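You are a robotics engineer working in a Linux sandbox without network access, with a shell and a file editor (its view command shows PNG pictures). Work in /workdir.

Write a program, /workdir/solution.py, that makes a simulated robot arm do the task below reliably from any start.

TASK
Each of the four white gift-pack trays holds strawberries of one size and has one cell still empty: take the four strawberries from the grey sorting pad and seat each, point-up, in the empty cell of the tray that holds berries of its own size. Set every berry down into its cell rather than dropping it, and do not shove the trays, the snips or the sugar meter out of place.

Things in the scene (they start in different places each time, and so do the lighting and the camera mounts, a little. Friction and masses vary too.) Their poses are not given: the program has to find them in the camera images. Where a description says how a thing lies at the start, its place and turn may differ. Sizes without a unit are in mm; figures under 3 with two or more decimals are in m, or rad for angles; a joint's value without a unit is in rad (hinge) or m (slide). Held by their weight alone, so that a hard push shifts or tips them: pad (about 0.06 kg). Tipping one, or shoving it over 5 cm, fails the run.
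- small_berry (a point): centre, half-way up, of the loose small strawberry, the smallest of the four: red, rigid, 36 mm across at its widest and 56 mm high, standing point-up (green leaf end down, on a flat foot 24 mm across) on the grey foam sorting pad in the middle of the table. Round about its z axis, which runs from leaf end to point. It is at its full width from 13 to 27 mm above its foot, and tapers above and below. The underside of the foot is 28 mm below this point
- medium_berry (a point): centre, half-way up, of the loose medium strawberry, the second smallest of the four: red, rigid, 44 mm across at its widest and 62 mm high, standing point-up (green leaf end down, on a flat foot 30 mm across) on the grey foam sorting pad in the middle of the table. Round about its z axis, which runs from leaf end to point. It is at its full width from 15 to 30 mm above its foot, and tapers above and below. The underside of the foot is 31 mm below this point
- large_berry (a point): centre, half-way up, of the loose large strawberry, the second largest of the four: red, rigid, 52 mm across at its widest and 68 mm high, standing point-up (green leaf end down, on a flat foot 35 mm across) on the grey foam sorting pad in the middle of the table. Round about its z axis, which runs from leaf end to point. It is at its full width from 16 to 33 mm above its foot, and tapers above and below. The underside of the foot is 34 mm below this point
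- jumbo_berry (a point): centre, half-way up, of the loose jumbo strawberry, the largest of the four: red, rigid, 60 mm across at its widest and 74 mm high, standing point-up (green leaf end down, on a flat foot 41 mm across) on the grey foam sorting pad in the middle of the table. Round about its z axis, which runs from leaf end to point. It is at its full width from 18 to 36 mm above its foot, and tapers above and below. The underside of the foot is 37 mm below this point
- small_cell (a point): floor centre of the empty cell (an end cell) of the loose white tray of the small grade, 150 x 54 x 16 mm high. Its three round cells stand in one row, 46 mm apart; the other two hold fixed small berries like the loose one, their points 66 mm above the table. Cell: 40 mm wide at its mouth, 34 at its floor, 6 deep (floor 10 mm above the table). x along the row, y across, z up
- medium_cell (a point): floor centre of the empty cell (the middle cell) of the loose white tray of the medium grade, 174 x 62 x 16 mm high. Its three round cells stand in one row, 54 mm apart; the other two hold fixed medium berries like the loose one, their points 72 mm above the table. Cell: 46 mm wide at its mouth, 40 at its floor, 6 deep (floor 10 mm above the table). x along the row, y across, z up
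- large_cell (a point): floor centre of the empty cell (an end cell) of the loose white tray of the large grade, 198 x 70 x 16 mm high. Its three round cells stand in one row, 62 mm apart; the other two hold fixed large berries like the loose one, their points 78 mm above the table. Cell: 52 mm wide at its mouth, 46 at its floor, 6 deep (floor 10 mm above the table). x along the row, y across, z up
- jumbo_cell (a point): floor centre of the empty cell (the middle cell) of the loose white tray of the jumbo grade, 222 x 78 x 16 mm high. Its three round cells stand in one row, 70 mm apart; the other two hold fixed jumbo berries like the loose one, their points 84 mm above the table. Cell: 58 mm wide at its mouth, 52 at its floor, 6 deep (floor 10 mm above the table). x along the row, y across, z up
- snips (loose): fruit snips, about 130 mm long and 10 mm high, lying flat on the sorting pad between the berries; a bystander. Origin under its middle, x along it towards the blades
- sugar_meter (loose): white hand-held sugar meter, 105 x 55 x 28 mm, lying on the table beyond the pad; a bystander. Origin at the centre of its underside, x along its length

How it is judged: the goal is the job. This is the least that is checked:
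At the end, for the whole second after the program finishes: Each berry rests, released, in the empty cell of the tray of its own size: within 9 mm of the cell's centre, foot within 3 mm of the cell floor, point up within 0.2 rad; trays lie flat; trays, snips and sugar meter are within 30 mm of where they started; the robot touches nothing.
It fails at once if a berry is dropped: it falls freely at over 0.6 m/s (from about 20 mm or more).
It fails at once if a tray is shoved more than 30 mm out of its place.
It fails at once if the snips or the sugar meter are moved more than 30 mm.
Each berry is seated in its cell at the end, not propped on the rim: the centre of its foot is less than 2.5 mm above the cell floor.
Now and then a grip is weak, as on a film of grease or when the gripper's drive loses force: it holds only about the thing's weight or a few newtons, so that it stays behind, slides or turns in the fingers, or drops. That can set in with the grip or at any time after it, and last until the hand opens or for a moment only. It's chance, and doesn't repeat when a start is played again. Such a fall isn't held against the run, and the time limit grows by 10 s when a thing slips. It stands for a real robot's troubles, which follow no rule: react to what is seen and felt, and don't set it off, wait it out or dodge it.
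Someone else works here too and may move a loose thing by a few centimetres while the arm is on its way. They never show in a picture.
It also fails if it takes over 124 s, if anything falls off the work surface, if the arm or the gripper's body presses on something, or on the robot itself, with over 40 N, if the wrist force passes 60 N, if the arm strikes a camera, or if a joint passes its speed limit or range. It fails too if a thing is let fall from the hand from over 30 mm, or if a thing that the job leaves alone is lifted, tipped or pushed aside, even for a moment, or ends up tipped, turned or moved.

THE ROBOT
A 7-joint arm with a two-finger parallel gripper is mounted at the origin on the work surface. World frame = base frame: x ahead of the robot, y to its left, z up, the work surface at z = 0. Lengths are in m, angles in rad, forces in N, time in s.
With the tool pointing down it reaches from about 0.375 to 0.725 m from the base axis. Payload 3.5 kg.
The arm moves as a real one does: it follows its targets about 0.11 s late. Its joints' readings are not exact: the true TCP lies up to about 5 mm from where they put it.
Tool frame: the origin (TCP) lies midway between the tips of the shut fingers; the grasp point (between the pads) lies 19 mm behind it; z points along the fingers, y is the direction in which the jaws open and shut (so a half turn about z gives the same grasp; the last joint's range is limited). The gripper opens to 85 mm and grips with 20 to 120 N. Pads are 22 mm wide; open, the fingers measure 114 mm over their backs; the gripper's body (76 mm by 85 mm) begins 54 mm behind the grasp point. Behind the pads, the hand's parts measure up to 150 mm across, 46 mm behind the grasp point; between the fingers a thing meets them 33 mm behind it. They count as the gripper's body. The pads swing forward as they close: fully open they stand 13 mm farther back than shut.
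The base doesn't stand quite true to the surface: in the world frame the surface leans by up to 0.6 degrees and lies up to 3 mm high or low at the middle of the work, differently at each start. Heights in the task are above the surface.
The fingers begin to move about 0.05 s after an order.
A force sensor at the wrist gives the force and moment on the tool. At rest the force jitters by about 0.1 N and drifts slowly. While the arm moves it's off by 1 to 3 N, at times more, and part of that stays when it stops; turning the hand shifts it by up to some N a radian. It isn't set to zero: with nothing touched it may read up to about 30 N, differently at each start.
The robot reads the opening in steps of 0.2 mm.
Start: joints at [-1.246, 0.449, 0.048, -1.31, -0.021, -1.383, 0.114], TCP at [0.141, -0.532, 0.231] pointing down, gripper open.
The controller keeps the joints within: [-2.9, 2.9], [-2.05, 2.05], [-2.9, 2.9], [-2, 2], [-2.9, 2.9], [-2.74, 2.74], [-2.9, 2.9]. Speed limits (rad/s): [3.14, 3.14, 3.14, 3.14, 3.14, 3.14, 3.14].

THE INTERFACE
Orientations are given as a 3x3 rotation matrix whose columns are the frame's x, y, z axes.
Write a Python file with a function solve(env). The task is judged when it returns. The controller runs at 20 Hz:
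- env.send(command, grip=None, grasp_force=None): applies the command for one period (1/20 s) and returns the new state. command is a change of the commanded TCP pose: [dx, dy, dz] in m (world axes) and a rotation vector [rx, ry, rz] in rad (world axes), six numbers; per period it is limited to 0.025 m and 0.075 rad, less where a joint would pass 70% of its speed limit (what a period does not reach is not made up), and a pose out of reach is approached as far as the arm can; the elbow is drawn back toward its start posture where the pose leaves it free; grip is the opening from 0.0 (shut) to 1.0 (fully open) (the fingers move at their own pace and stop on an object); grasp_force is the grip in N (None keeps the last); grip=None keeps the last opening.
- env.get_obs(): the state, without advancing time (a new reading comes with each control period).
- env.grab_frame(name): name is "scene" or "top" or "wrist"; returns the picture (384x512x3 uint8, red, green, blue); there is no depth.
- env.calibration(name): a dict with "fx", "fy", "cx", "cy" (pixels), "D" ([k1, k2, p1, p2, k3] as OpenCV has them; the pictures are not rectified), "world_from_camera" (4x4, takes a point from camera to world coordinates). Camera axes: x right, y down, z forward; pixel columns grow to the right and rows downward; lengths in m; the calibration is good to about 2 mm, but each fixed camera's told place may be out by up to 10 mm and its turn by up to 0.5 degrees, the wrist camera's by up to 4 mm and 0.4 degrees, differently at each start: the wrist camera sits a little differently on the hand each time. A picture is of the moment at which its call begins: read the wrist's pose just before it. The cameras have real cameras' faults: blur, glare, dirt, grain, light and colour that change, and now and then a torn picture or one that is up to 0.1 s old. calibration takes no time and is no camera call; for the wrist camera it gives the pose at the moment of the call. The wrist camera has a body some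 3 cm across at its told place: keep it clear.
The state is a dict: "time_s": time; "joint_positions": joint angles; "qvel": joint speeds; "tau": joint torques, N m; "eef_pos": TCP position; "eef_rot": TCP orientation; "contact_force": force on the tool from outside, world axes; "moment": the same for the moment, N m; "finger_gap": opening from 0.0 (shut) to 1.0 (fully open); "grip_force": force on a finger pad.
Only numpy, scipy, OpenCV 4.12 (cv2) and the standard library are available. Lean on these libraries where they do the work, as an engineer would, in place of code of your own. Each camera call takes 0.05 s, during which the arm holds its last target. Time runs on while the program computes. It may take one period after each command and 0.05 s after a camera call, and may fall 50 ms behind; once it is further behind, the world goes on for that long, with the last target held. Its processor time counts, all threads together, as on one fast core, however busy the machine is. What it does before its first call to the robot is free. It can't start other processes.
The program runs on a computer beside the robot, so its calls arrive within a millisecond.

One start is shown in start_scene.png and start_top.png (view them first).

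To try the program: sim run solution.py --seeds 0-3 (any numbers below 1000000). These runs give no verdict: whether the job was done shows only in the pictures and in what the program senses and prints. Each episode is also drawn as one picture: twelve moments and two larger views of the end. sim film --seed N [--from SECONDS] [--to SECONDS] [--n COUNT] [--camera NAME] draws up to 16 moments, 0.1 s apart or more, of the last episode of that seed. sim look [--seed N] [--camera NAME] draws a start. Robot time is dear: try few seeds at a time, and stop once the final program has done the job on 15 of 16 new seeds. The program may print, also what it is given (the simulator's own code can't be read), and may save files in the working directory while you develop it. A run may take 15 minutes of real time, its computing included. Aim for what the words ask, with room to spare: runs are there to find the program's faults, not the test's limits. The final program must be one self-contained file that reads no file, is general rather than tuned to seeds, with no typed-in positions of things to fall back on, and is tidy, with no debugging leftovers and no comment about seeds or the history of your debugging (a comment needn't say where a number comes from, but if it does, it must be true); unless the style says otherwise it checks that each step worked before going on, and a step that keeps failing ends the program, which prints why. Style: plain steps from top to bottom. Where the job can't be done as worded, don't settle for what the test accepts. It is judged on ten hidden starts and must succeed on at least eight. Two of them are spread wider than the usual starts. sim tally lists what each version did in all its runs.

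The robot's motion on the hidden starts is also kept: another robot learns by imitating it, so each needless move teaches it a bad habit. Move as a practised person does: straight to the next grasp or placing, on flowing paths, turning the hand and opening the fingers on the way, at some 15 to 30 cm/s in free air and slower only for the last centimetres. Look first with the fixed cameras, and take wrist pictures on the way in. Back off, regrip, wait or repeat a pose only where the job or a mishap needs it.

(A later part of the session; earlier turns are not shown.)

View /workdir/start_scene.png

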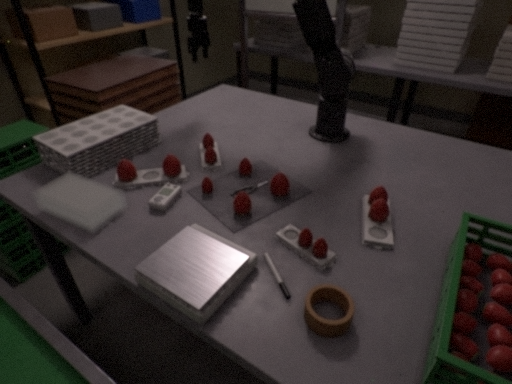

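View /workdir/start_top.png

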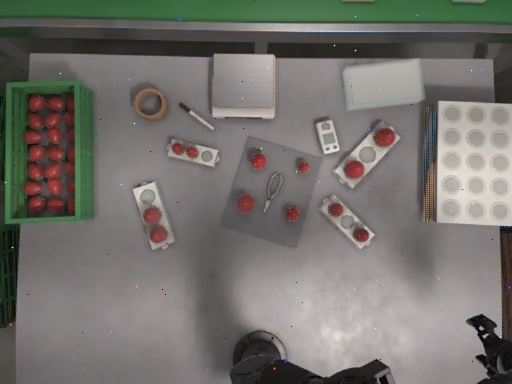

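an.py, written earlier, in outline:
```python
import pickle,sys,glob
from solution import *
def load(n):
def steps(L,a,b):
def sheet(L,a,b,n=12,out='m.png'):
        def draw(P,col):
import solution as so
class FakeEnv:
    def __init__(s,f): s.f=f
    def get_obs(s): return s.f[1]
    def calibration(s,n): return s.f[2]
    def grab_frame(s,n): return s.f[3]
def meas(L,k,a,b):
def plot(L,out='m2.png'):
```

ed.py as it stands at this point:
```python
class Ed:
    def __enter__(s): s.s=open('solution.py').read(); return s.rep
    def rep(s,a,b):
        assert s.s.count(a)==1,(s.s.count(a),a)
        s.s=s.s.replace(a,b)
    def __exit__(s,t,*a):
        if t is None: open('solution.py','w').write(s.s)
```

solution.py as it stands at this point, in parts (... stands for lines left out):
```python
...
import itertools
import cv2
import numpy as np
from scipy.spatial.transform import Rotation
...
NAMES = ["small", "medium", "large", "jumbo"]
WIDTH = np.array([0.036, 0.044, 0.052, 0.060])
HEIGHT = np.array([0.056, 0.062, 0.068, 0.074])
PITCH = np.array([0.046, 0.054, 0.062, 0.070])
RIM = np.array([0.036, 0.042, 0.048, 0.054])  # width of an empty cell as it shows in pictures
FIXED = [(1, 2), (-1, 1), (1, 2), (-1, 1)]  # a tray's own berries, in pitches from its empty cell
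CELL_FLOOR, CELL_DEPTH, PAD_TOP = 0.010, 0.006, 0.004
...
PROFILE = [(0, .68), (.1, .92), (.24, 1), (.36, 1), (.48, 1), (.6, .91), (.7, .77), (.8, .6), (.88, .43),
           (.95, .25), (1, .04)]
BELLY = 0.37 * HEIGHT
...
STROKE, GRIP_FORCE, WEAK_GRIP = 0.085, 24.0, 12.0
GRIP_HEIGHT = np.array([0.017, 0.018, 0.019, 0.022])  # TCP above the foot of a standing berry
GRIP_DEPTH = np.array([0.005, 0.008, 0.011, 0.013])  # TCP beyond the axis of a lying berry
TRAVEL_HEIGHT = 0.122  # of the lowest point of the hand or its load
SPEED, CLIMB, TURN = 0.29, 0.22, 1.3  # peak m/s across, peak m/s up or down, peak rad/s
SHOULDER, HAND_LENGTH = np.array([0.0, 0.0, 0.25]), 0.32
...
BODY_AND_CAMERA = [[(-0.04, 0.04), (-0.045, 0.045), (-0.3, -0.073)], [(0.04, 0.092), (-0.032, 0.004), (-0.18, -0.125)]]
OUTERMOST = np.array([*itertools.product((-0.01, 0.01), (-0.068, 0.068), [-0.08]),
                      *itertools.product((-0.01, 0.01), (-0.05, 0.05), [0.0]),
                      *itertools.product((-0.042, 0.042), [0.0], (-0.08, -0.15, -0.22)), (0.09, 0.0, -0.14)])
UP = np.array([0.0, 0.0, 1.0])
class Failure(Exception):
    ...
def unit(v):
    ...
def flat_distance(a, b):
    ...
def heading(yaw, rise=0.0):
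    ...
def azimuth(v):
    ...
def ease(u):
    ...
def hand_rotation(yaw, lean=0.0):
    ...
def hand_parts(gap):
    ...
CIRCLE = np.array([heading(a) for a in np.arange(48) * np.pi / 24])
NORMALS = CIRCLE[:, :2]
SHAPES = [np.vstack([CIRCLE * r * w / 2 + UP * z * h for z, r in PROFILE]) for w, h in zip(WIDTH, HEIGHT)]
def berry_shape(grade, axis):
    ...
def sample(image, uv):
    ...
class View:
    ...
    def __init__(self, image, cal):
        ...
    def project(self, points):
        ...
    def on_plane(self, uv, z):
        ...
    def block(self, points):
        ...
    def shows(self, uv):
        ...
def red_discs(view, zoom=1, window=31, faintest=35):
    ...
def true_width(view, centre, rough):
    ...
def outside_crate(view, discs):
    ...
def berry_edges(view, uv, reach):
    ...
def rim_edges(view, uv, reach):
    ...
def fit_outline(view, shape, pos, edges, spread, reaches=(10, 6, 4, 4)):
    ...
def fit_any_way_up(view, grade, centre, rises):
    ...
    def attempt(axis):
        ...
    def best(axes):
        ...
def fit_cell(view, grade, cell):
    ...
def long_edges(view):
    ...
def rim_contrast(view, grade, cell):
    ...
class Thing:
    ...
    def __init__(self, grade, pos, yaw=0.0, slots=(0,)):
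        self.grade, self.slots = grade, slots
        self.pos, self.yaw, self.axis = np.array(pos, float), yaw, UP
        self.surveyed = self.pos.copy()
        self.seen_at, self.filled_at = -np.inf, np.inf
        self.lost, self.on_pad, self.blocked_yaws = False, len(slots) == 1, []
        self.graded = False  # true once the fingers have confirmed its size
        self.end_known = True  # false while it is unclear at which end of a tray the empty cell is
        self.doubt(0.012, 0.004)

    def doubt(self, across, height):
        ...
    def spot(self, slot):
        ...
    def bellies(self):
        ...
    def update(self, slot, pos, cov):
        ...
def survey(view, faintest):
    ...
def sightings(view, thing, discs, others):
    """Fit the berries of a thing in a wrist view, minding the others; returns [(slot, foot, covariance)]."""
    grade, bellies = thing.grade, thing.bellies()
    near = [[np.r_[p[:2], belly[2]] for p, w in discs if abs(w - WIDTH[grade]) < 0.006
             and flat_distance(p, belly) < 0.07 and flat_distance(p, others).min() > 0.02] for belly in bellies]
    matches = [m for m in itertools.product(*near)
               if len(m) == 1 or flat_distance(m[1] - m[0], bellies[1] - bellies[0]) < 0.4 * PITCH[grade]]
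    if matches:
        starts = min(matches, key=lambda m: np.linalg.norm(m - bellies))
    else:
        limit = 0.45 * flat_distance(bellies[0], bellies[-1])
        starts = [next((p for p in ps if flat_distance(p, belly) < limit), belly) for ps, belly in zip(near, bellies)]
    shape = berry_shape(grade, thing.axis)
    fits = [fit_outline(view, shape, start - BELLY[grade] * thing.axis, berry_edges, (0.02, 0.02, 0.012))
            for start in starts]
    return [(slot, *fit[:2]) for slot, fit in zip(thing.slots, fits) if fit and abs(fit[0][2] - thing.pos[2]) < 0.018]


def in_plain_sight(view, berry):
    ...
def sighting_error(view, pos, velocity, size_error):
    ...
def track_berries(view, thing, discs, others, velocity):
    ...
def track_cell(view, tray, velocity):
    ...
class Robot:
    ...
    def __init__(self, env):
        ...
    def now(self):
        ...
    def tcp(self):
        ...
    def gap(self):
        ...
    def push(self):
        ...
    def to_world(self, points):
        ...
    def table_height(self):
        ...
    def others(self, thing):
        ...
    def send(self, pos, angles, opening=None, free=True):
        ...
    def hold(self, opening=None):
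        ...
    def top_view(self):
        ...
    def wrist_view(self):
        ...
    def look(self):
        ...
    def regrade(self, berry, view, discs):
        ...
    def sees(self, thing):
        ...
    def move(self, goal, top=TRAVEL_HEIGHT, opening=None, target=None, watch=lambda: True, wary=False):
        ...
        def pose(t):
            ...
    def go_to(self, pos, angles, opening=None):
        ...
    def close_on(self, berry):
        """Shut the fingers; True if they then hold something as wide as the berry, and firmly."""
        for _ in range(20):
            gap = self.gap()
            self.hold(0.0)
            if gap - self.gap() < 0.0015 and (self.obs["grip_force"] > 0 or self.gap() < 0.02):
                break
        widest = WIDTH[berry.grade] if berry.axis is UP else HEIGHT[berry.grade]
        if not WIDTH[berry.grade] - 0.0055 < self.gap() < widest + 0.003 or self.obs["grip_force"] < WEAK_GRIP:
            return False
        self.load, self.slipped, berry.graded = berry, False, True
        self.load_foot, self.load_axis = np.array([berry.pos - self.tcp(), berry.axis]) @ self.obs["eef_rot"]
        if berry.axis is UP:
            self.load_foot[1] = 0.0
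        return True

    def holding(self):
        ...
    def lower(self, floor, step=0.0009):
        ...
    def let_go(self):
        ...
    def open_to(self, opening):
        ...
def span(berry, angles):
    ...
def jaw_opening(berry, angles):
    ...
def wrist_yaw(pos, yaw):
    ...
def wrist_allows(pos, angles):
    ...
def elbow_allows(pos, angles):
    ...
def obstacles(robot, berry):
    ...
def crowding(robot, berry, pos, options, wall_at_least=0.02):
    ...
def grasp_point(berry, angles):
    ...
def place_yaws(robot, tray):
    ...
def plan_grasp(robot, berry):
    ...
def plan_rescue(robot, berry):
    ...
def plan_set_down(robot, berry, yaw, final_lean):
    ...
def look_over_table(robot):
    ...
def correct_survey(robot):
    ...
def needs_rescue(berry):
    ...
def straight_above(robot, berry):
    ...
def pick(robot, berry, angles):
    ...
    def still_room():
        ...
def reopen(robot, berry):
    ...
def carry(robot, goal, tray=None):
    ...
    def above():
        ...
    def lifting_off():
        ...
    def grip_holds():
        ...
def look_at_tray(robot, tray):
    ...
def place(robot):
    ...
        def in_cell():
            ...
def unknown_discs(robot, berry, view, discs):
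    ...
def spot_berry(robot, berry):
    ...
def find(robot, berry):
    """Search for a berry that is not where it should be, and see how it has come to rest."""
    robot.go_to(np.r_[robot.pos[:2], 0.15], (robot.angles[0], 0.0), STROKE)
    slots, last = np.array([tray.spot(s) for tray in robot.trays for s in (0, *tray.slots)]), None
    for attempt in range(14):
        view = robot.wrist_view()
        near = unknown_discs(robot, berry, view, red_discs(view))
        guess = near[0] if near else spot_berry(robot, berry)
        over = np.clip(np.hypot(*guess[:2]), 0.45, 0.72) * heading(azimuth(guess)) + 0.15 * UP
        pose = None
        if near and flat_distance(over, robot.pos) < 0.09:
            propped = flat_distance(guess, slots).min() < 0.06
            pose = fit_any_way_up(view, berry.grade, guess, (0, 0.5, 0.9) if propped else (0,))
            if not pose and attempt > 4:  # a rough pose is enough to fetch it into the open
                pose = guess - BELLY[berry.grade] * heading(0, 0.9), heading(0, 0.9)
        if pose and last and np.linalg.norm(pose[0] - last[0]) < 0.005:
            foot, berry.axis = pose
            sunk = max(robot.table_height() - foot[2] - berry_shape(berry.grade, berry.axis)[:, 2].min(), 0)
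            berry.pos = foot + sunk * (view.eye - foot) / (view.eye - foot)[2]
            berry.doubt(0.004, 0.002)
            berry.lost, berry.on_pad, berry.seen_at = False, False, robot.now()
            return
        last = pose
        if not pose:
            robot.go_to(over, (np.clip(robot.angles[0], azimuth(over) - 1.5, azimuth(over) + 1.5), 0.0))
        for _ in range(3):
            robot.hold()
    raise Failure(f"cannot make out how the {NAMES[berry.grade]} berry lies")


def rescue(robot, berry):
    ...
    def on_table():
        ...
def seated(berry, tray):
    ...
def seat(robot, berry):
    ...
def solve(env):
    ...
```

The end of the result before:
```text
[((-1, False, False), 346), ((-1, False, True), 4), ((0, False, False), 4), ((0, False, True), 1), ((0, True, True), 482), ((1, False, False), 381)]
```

```bash
cd /workdir && cat solution.py swap.py > devswap.py; sim run devswap.py --seeds 115; sim run solution.py --seeds 115
```

```text
seed 115: ran (73.54 s, 0.79 s of it while the program computed)
  peaks (forces smoothed over 0.04 s; joint_speed as a share of its limit): {'wrist_N': 12.65, 'joint_speed': 0.43}
  printed:
    regrade 3.0 0 1
    The jumbo berry is not where it was, or something is in the way.
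    The jumbo berry has fallen over or is too far out.
    No firm hold of the jumbo berry.
    The jumbo berry has fallen over or is too far out.
    No firm hold of the jumbo berry.
    The jumbo berry has fallen over or is too far out.
    No firm hold of the jumbo berry.
    The jumbo berry has fallen over or is too far out.
    No firm hold of the jumbo berry.
    The jumbo berry has fallen over or is too far out.
    No firm hold of the jumbo berry.
    The jumbo berry has fallen over or is too far out.
    No firm hold of the jumbo berry.
    The jumbo berry has fallen over or is too far out.
    No firm hold of the jumbo berry.
    Stopped: eight tries have not got the jumbo berry into its cell.
seed 115 drawn, picture: /workdir/pics/film_47_115.png
1 run
seed 115: ran (29.59 s, 0.09 s of it while the program computed)
  peaks (forces smoothed over 0.04 s; joint_speed as a share of its limit): {'wrist_N': 24.65, 'joint_speed': 0.51}
  printed:
    The grip on the large berry gave way: taking it again.
    All four berries are seated.
seed 115 drawn, picture: /workdir/pics/film_48_115.png
1 run
```

```bash
cd /workdir && cat > t9.py <<'EOF'
import sys; sys.argv=['x','0']
from an import *
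import os,itertools,collections
R=[]
for f in sorted(glob.glob('d/run_*.pkl'),key=os.path.getmtime)[-24:-1]:
    L=load(f[6:-4]); S=L['states']; picked=set()
    for s in S:
        if s['load'] is not None: picked.add(s['load']); continue
        if s['t']>25: break
        n,o,c,im=L['frames'][s['n']-1]; v=View(im,c)
        for part in hand_parts(o['finger_gap']*STROKE): v.block(o['eef_pos']+np.array(list(itertools.product(*part)))@o['eef_rot'].T)
        d=None
        for g in set(range(4))-picked:
            p=s['things'][g][0]
            if 'axes' in s and s['axes'][g][2]<.99 or flat_distance(p,v.eye)>.13: continue
            d=d or red_discs(v); others=np.array([t[0] for k,t in enumerate(s['things'][:4]) if k!=g])
            r={}
            for h in (g-1,g,g+1):
                if 0<=h<4:
                    fit=sightings(v,Thing(h,p),d,others); r[h-g]=(v.shows(v.project(p+SHAPES[h])).mean(),bool(fit and abs(fit[0][1][2]-p[2])<.012),bool(fit))
            R.append((f,g,flat_distance(p,o['eef_pos']),o['eef_pos'][2],r))
pickle.dump(R,open('R.pkl','wb'))
for th in (1,.95,.9,.8,.7):
    fp=sum(r[0][0]>=th and not r[0][2] and any(r[k][1] for k in r if k) for *_,r in R)
    fp2=sum(r[0][0]>=th and any(r[k][1] for k in r if k) for *_,r in R)
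    A=collections.defaultdict(int)
    for f,g,dist,z,r in R:
        for k in r:
            if k and dist<.06 and z>.09: A[f,g,k]+= r[k][0]>=th and not r[k][2] and r[0][1]
    print(th,'false',fp,fp2,'approaches caught',sum(a>0 for a in A.values()),len(A))
EOF
python3 t9.py
```

```text
1 false 0 0 approaches caught 87 87
0.95 false 0 0 approaches caught 87 87
0.9 false 0 0 approaches caught 87 87
0.8 false 0 0 approaches caught 87 87
0.7 false 0 0 approaches caught 87 87
```

```bash
cd /workdir && cat > stop.py <<'EOF'

def find(robot, berry): raise Failure("dev stop")
EOF
cat solution.py rec.py swap.py stop.py > devswap.py; sim run devswap.py --seeds 115 | tee o.txt; N=$(grep -o 'run_[0-9]*' o.txt | cut -c5-); python3 - $N <<'EOF'
import sys; N=sys.argv[1]; sys.argv=['x','0']
from an import *
import itertools
L=load(N); T=L['states'][-1]['t']; sheet(L,T-1.6,T,9)
for s in L['states']:
    if s['t']<T-2.5: continue
    _,o,c,im=L['frames'][s['n']-1]; v=View(im,c); d=red_discs(v)
    for part in hand_parts(o['finger_gap']*STROKE): v.block(o['eef_pos']+np.array(list(itertools.product(*part)))@o['eef_rot'].T)
    p=s['things'][3][0]; others=np.array([t[0] for k,t in enumerate(s['things'][:4]) if k!=3])
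    print(round(s['t'],2),p*1000,round(s['things'][3][2],2),round(flat_distance(p,v.eye),3),v.shows(v.project(p+SHAPES[3])).mean(),[[f[1]*1000 for f in sightings(v,Thing(g,p),d,others)] for g in (2,3)])
EOF
```

```text
seed 115: ran (16.8 s, 0.15 s of it while the program computed)
  peaks (forces smoothed over 0.04 s; joint_speed as a share of its limit): {'wrist_N': 14.79, 'joint_speed': 0.43}
  printed:
    d/run_220948926.pkl
    regrade 3.0 0 1
    The jumbo berry is not where it was, or something is in the way.
    Stopped: dev stop.
seed 115 drawn, picture: /workdir/pics/film_49_115.png
1 run
13.05 [444.2  18.8   4. ] -inf 0.414 0.0 [[], []]
13.2 [444.2  18.8   4. ] -inf 0.414 0.0 [[], []]
13.35 [444.2  18.8   4. ] -inf 0.407 0.0 [[], []]
13.5 [444.2  18.8   4. ] -inf 0.389 0.0 [[], []]
14.65 [444.2  18.8   4. ] -inf 0.078 1.0 [[array([451.5,  26.2,  -1. ])], []]
14.8 [444.2  18.8   4. ] -inf 0.05 1.0 [[array([451.3,  26.7,  -3.4])], []]
14.95 [444.2  18.8   4. ] -inf 0.042 1.0 [[array([451.3,  26.3,  -2.9])], []]
15.1 [444.2  18.8   4. ] -inf 0.055 1.0 [[array([451.3,  26.1,  -2.6])], []]
15.25 [444.2  18.8   4. ] -inf 0.07 1.0 [[array([451.1,  25.7,  -3.8])], []]
15.35 [444.2  18.8   4. ] -inf 0.074 1.0 [[array([451. ,  25.6,  -3.3])], []]
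15.45 [444.2  18.8   4. ] -inf 0.073 1.0 [[array([451. ,  25.6,  -3.5])], []]
```

```bash
cd /workdir && python3 - <<'EOF'
import sys; sys.argv=['x','0']
from an import *
L=load('220948926'); last=None
for s in L['states']:
    if s['load']!=last: print(s['t'],s['load'],[t[0]*1000 for t in s['things'][:4]], L['frames'][s['n']-1][1]['finger_gap']*85)
    last=s['load']
EOF
sed -n '/def look(self)/,/def sees/p' solution.py
```

```text
4.15 1 [array([620.7,  80.6,   4. ]), array([ 533.8, -105.6,    3.3]), array([634. , -74.6,  12.5]), array([444.2,  18.8,   4. ])] 42.203395784543325
6.9 None [array([620.7,  80.6,   4. ]), array([ 627.2, -238.4,    7.6]), array([631.9, -76. ,  18.1]), array([444.2,  18.8,   4. ])] 59.21733021077283
9.6 2 [array([620.7,  80.6,   4. ]), array([ 628.3, -238. ,    6.4]), array([644.1, -74.1,  24.2]), array([444.2,  18.8,   4. ])] 49.71604215456675
12.9 None [array([620.7,  80.6,   4. ]), array([ 628.3, -238. ,    6.4]), array([ 341.8, -401.7,   33.1]), array([444.2,  18.8,   4. ])] 66.95093676814989
    def look(self):
        """Take a wrist picture and update the load and every thing near the hand."""
        view = self.wrist_view()
        if self.load:
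            shape = berry_shape(self.load.grade, self.obs["eef_rot"] @ self.load_axis)
            foot = self.to_world(self.load_foot)
            fit = fit_outline(view, shape, foot, berry_edges, (0.002, 0.002, 0.01 if self.slipped else 0.0003))
            if fit:
                change = 0.6 * (fit[0] - foot) @ self.obs["eef_rot"]
                if self.load.axis is UP:  # the jaws centre it, so a sideways offset is the camera's
                    self.camera_error, change[1] = self.camera_error + change[1], 0.0
                self.load_foot += change
            view.block(shape + self.to_world(self.load_foot))
        discs = red_discs(view)
        moved, self.last_look = np.r_[self.pos, self.angles] - self.last_look, np.r_[self.pos, self.angles]
        drift = 0.0004 ** 2 + 0.003 ** 2 * (abs(moved[3]) + 2 * np.linalg.norm(moved[:2]))  # arm and camera errors
        for thing in self.berries + self.trays:
            thing.cov = thing.cov + np.diag([drift, drift, 0.0003 ** 2, 0.002 ** 2])
            if thing is self.load or thing.lost or self.now() > thing.filled_at + 1.2:
                continue
            if flat_distance(thing.pos, view.eye) < 0.25:
                seen = track_berries(view, thing, discs, self.others(thing), self.velocity)
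                if thing in self.trays and self.now() < thing.filled_at and track_cell(view, thing, self.velocity):
                    seen = thing.end_known = True
                if seen:
                    thing.seen_at = self.now()
                elif thing in self.berries and not thing.graded and in_plain_sight(view, thing):
                    self.regrade(thing, view, discs)

    def regrade(self, berry, view, discs):
        """Swap a loose berry's grade with the next one up or down if that is the size it shows."""
        for other in self.berries:
            if abs(other.grade - berry.grade) == 1 and not other.graded:
                fits = sightings(view, Thing(other.grade, berry.pos), discs, self.others(berry))
                if fits and abs(fits[0][1][2] - berry.pos[2]) < 0.012:
                    berry.grade, other.grade = other.grade, berry.grade
                    self.berries = sorted(self.berries, key=lambda b: b.grade)
                    return

    def sees(self, thing):
```

```bash
cd /workdir && cat > e4.py <<'EOF'
from ed import Ed
with Ed() as rep:
    rep("self.graded = False  # true once the fingers have confirmed its size","self.untouched = self.on_pad  # a berry still standing on the pad, its size not yet felt")
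    rep("elif thing in self.berries and not thing.graded and in_plain_sight","elif thing.untouched and in_plain_sight")
    rep("self.load, self.slipped, berry.graded = berry, False, True","self.load, self.slipped, berry.untouched = berry, False, False")
    rep("== 1 and not other.graded:","== 1 and other.untouched:")
    rep('''                if fits and abs(fits[0][1][2] - berry.pos[2]) < 0.012:
                    berry.grade, other.grade = other.grade, berry.grade
''','''                if fits and abs(fits[0][1][2] - PAD_TOP) < 0.014:
                    berry.grade, other.grade, berry.pos = other.grade, berry.grade, fits[0][1]
                    berry.doubt(0.004, 0.003)
''')
    rep('''    return [(slot, *fit[:2]) for slot, fit in zip(thing.slots, fits) if fit and abs(fit[0][2] - thing.pos[2]) < 0.018]
''','''    height = PAD_TOP if thing.untouched else thing.pos[2]  # a berry of another size seems higher or lower
    return [(slot, *fit[:2]) for slot, fit in zip(thing.slots, fits) if fit and abs(fit[0][2] - height) < 0.018]
''')
    rep("berry.lost, berry.on_pad, berry.seen_at = False, False, robot.now()","berry.lost, berry.on_pad, berry.untouched, berry.seen_at = False, False, False, robot.now()")
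EOF
python3 e4.py; awk 'length>120' solution.py; grep -n graded solution.py
cat > t10.py <<'EOF'
import sys; sys.argv=['x','0']
from an import *
import os,itertools,collections
Z=collections.defaultdict(list)
for f in sorted(glob.glob('d/run_*.pkl'),key=os.path.getmtime)[-25:-2]:
    L=load(f[6:-4]); S=L['states']; picked=set()
    for s in S:
        if s['load'] is not None: picked.add(s['load']); continue
        if s['t']>25: break
        n,o,c,im=L['frames'][s['n']-1]; v=View(im,c)
        for part in hand_parts(o['finger_gap']*STROKE): v.block(o['eef_pos']+np.array(list(itertools.product(*part)))@o['eef_rot'].T)
        d=None
        for g in set(range(4))-picked:
            p=s['things'][g][0]
            if 'axes' in s and s['axes'][g][2]<.99 or not in_plain_sight(v,Thing(g,p)): continue
            d=d or red_discs(v); others=np.array([t[0] for k,t in enumerate(s['things'][:4]) if k!=g])
            for h in (g-1,g,g+1):
                if 0<=h<4:
                    fit=sightings(v,Thing(h,p),d,others); Z[h-g].append(fit[0][1][2]*1000-4 if fit else np.nan)
for k,z in Z.items():
    z=np.array(z); ok=z[~np.isnan(z)]; print(k,len(z),len(ok),np.percentile(ok,[0,1,50,99,100]) if len(ok) else '')
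EOF
python3 t10.py; cat solution.py swap.py stop.py > devswap.py; sim run devswap.py --seeds 115
```

```text
-1 350 9 [11.3 11.6 16.6 17.9 17.9]
0 487 482 [-16.4 -10.1  -0.1   7.3   8. ]
1 381 0 
seed 115: ran (27.29 s, 0.09 s of it while the program computed)
  peaks (forces smoothed over 0.04 s; joint_speed as a share of its limit): {'wrist_N': 15.42, 'joint_speed': 0.45}
  printed:
    regrade 3.0 0 1
    regrade 8.5 2 3
    All four berries are seated.
seed 115 drawn, picture: /workdir/pics/film_50_115.png
1 run
```

```bash
cd /workdir && sed -i 's/PAD_TOP) < 0.014:/PAD_TOP) < 0.011:/' solution.py && python3 -m pyflakes solution.py 2>&1 | head; sim run solution.py --seeds 200-203 | grep -v drawn; sim run solution.py --seeds 204-207 | grep -v drawn
```

```text
seed 200: ran (27.01 s, 0.11 s of it while the program computed)
  peaks (forces smoothed over 0.04 s; joint_speed as a share of its limit): {'wrist_N': 11.85, 'joint_speed': 0.55}
  printed:
    All four berries are seated.
seed 201: ran (27.25 s, 0.1 s of it while the program computed)
  peaks (forces smoothed over 0.04 s; joint_speed as a share of its limit): {'wrist_N': 16.22, 'joint_speed': 0.63}
  printed:
    All four berries are seated.
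seed 202: ran (26.0 s, 0.1 s of it while the program computed)
  peaks (forces smoothed over 0.04 s; joint_speed as a share of its limit): {'wrist_N': 16.17, 'joint_speed': 0.3}
  printed:
    All four berries are seated.
seed 203: ran (28.64 s, 0.09 s of it while the program computed)
  peaks (forces smoothed over 0.04 s; joint_speed as a share of its limit): {'wrist_N': 14.18, 'joint_speed': 0.3}
  printed:
    The grip on the small berry gave way: taking it again.
    All four berries are seated.
4 run
seed 204: ran (26.87 s, 0.07 s of it while the program computed)
  peaks (forces smoothed over 0.04 s; joint_speed as a share of its limit): {'wrist_N': 13.37, 'joint_speed': 0.6}
  printed:
    All four berries are seated.
seed 205: ran (26.12 s, 0.12 s of it while the program computed)
  peaks (forces smoothed over 0.04 s; joint_speed as a share of its limit): {'wrist_N': 9.84, 'joint_speed': 0.5}
  printed:
    All four berries are seated.
seed 206: ran (28.42 s, 0.07 s of it while the program computed)
  peaks (forces smoothed over 0.04 s; joint_speed as a share of its limit): {'wrist_N': 15.41, 'joint_speed': 0.55}
  printed:
    All four berries are seated.
seed 207: ran (25.07 s, 0.07 s of it while the program computed)
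  peaks (forces smoothed over 0.04 s; joint_speed as a share of its limit): {'wrist_N': 13.63, 'joint_speed': 0.56}
  printed:
    All four berries are seated.
4 run
```

```bash
cd /workdir && sim run solution.py --seeds 208-211 | grep -v drawn; sim run solution.py --seeds 212-215 | grep -v drawn; sim tally
python3 - <<'EOF'
import cv2,glob,numpy as np
fs=[glob.glob(f'pics/film_*_{s}.png')[-1] for s in range(200,216)]
for k in range(2):
    t=[]
    for s,f in zip(range(200+8*k,208+8*k),fs[8*k:8*k+8]):
        im=cv2.imread(f); 
        sc=cv2.resize(im[450:675,900:1200],(400,300)); top=cv2.resize(im[775:1075,700:1100],(400,300)); w=cv2.resize(im[675:,:600],(267,200)); w=cv2.copyMakeBorder(w,50,50,0,0,0)
        x=np.hstack([sc,top,w]); cv2.putText(x,str(s),(810,30),0,1,(0,255,255),2); t.append(x)
    cv2.imwrite(f'ends{k}.png',np.vstack([np.hstack(t[i:i+2]) for i in range(0,8,2)]))
EOF
```

```text
seed 208: ran (23.97 s, 0.07 s of it while the program computed)
  peaks (forces smoothed over 0.04 s; joint_speed as a share of its limit): {'wrist_N': 12.98, 'joint_speed': 0.46}
  printed:
    All four berries are seated.
seed 209: ran (27.24 s, 0.09 s of it while the program computed)
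  peaks (forces smoothed over 0.04 s; joint_speed as a share of its limit): {'wrist_N': 12.59, 'joint_speed': 0.3}
  printed:
    All four berries are seated.
seed 210: ran (30.52 s, 0.17 s of it while the program computed)
  peaks (forces smoothed over 0.04 s; joint_speed as a share of its limit): {'wrist_N': 10.92, 'joint_speed': 0.57}
  printed:
    The grip on the small berry gave way: taking it again.
    All four berries are seated.
seed 211: ran (24.43 s, 0.18 s of it while the program computed)
  peaks (forces smoothed over 0.04 s; joint_speed as a share of its limit): {'wrist_N': 16.55, 'joint_speed': 0.37}
  printed:
    All four berries are seated.
4 run
seed 212: ran (26.74 s, 0.09 s of it while the program computed)
  peaks (forces smoothed over 0.04 s; joint_speed as a share of its limit): {'wrist_N': 14.23, 'joint_speed': 0.43}
  printed:
    All four berries are seated.
seed 213: ran (26.34 s, 0.09 s of it while the program computed)
  peaks (forces smoothed over 0.04 s; joint_speed as a share of its limit): {'wrist_N': 16.99, 'joint_speed': 0.57}
  printed:
    All four berries are seated.
seed 214: ran (27.05 s, 0.1 s of it while the program computed)
  peaks (forces smoothed over 0.04 s; joint_speed as a share of its limit): {'wrist_N': 12.76, 'joint_speed': 0.61}
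  printed:
    All four berries are seated.
seed 215: ran (28.92 s, 0.07 s of it while the program computed)
  peaks (forces smoothed over 0.04 s; joint_speed as a share of its limit): {'wrist_N': 11.21, 'joint_speed': 0.55}
  printed:
    The grip on the large berry gave way: taking it again.
    All four berries are seated.
4 run
versions 1-9: 19 runs
version 10, reach.py: 1 runs, on seeds 1; peak wrist force 4 N, highest fall 0 mm, largest shift of a thing to be left alone 0 mm
version 11, devdrop.py: 4 runs, on seeds 16-19; peak wrist force 64 N, highest fall 72 mm, largest shift of a thing to be left alone 2 mm
version 12, devdrop.py: 2 runs, on seeds 16-17; peak wrist force 16 N, highest fall 64 mm, largest shift of a thing to be left alone 2 mm
version 13, devshift.py: 2 runs, on seeds 50-51; peak wrist force 20 N, highest fall 0 mm, largest shift of a thing to be left alone 4 mm
version 14, solution.py: 16 runs, on seeds 100-115; peak wrist force 22 N, highest fall 3 mm, largest shift of a thing to be left alone 2 mm
version 15, devswap.py: 1 runs, on seeds 115; peak wrist force 32 N, highest fall 8 mm, largest shift of a thing to be left alone 28 mm
version 16, devswap.py: 1 runs, on seeds 115; peak wrist force 3 N, highest fall 0 mm, largest shift of a thing to be left alone 0 mm
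version 17, devswap.py: 1 runs, on seeds 115; peak wrist force 13 N, highest fall 0 mm, largest shift of a thing to be left alone 1 mm
version 18, solution.py: 1 runs, on seeds 115; peak wrist force 25 N, highest fall 8 mm, largest shift of a thing to be left alone 2 mm
version 19, devswap.py: 1 runs, on seeds 115; peak wrist force 15 N, highest fall 0 mm, largest shift of a thing to be left alone 0 mm
version 20, devswap.py: 1 runs, on seeds 115; peak wrist force 15 N, highest fall 0 mm, largest shift of a thing to be left alone 1 mm
version 21, solution.py as it stands: 16 runs, on seeds 200-215; peak wrist force 17 N, highest fall 7 mm, largest shift of a thing to be left alone 2 mm
```

View /workdir/ends0.png

View /workdir/ends1.png

```bash
cd /workdir && grep -n -i -E "seed|debug|open\(|print\(" solution.py; awk 'length>120' solution.py; wc -l solution.py
```

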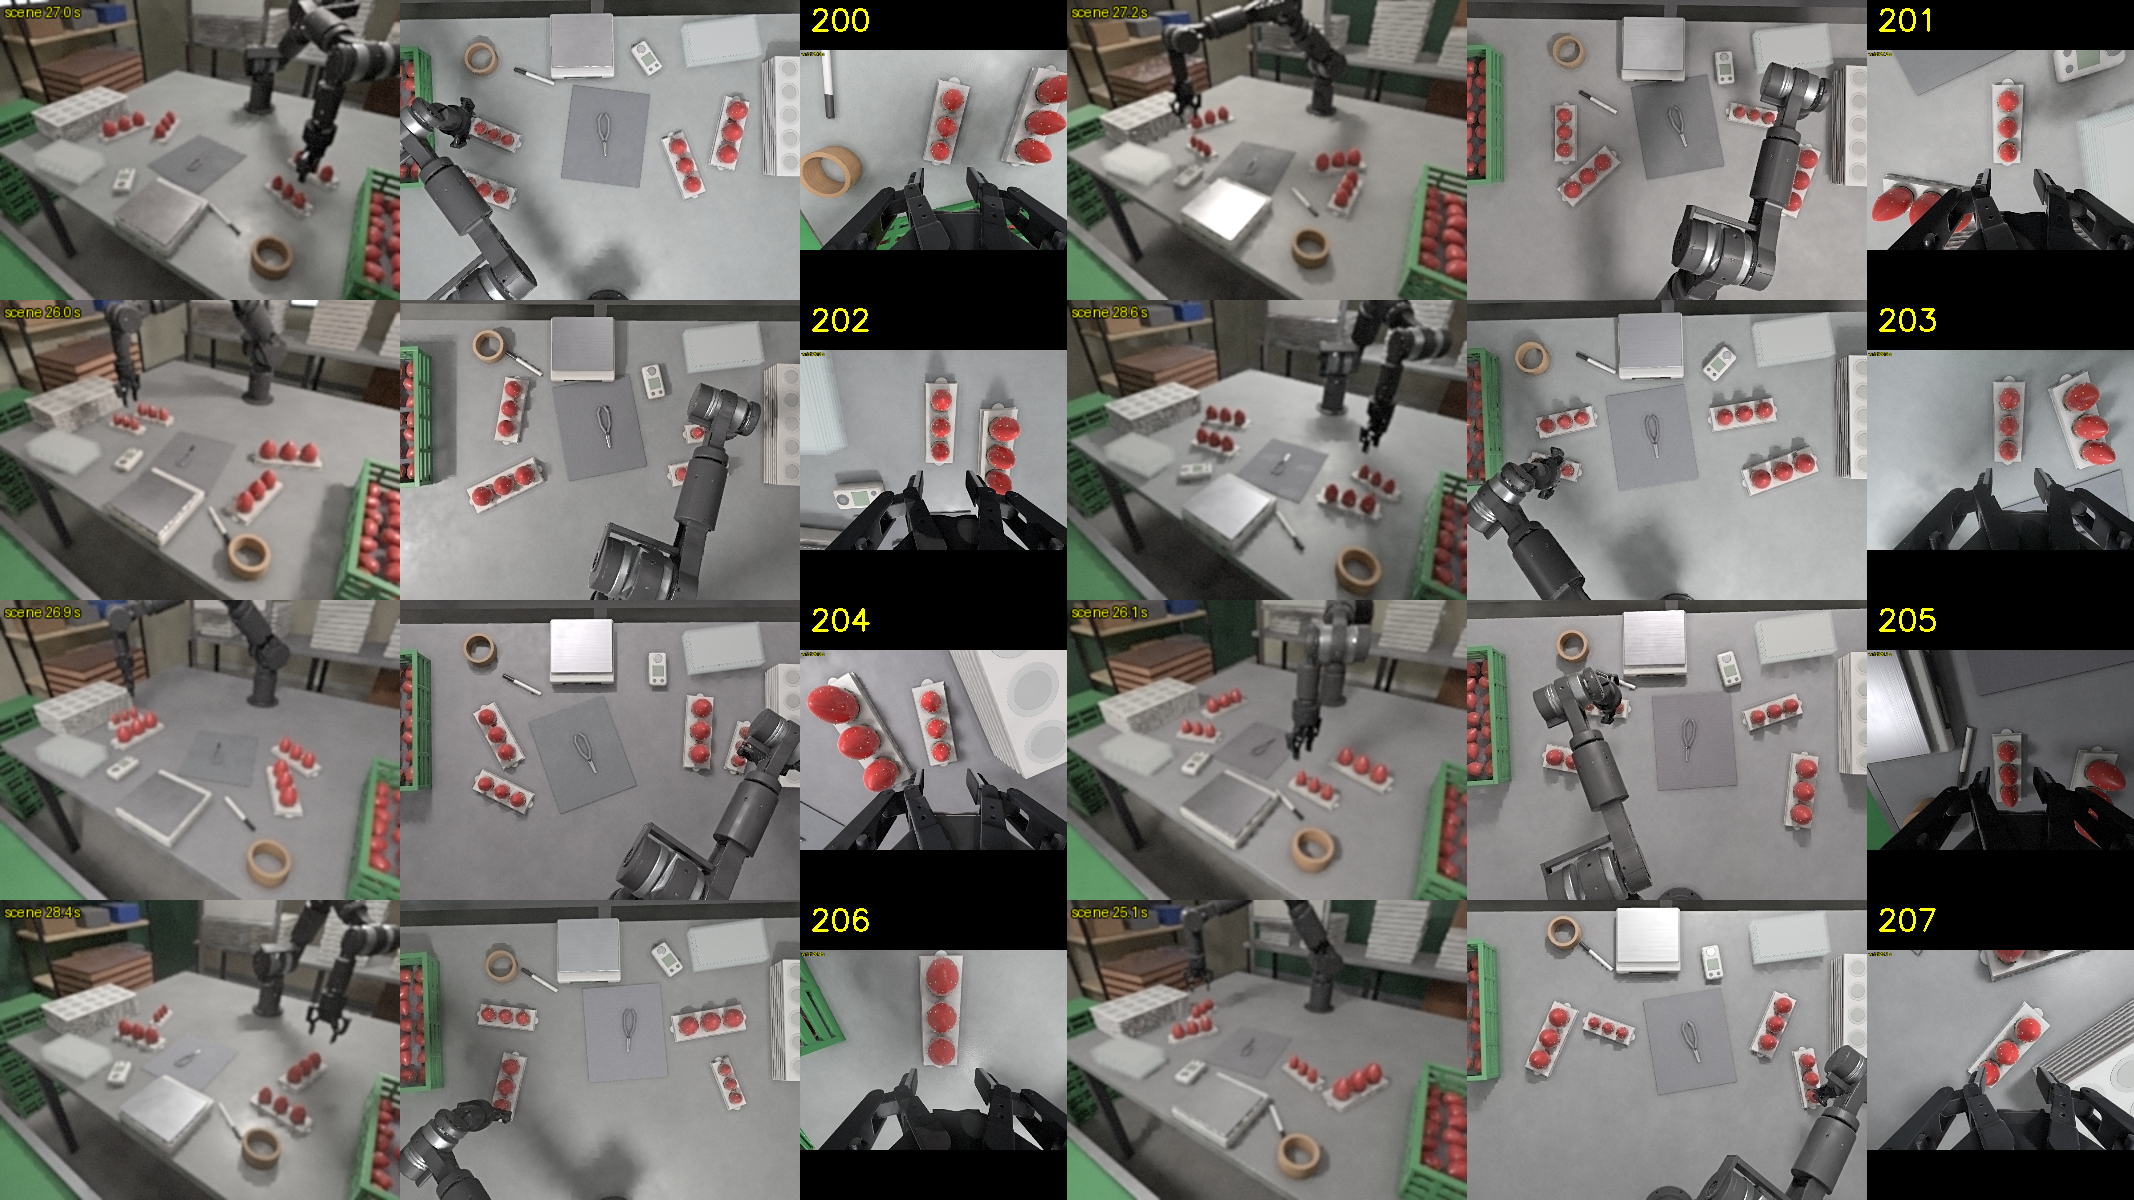

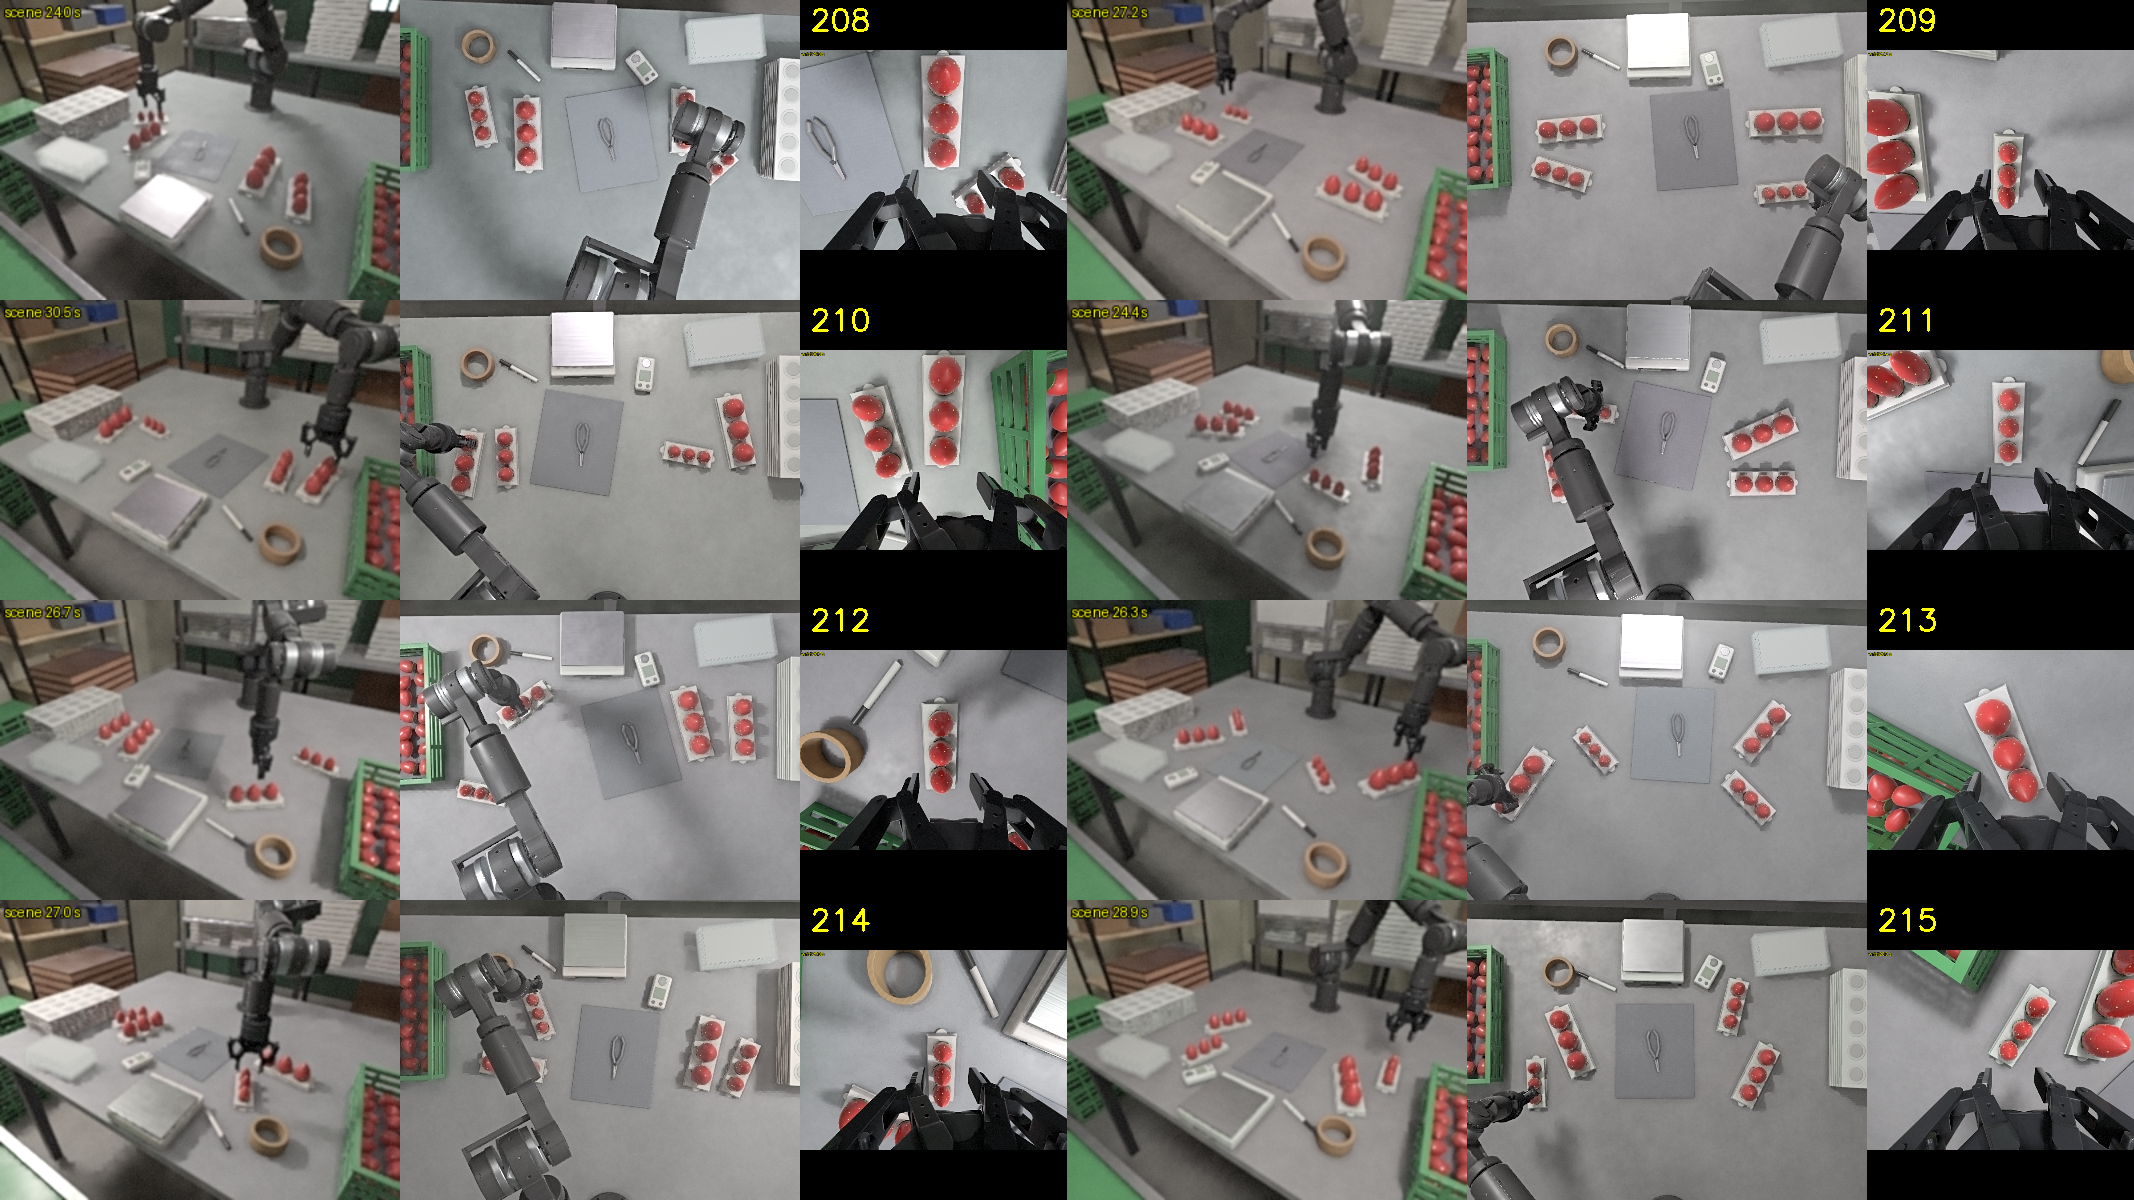

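```text
810:        print(f"Things have moved around the {NAMES[berry.grade]} berry: choosing another grasp.")
812:        print(f"The {NAMES[berry.grade]} berry is not where it was, or something is in the way.")
816:        print(f"No firm hold of the {NAMES[berry.grade]} berry.")
817:        reopen(robot, berry)
823:def reopen(robot, berry):
848:        print(f"The grip on the {NAMES[berry.grade]} berry gave way: taking it again.")
854:        reopen(robot, berry)
856:        print(f"The {NAMES[berry.grade]} berry slipped out of the hand.")
863:    print(f"Taking a closer look at the {NAMES[tray.grade]} tray.")
995:            print(f"The {NAMES[berry.grade]} berry has fallen over or is too far out.")
1020:                print("All four berries are seated.")
1023:                print(f"The {NAMES[berry.grade]} berry was not seen seated in its cell.")
1027:        print(f"Stopped: {why}.")
1027 solution.py
```

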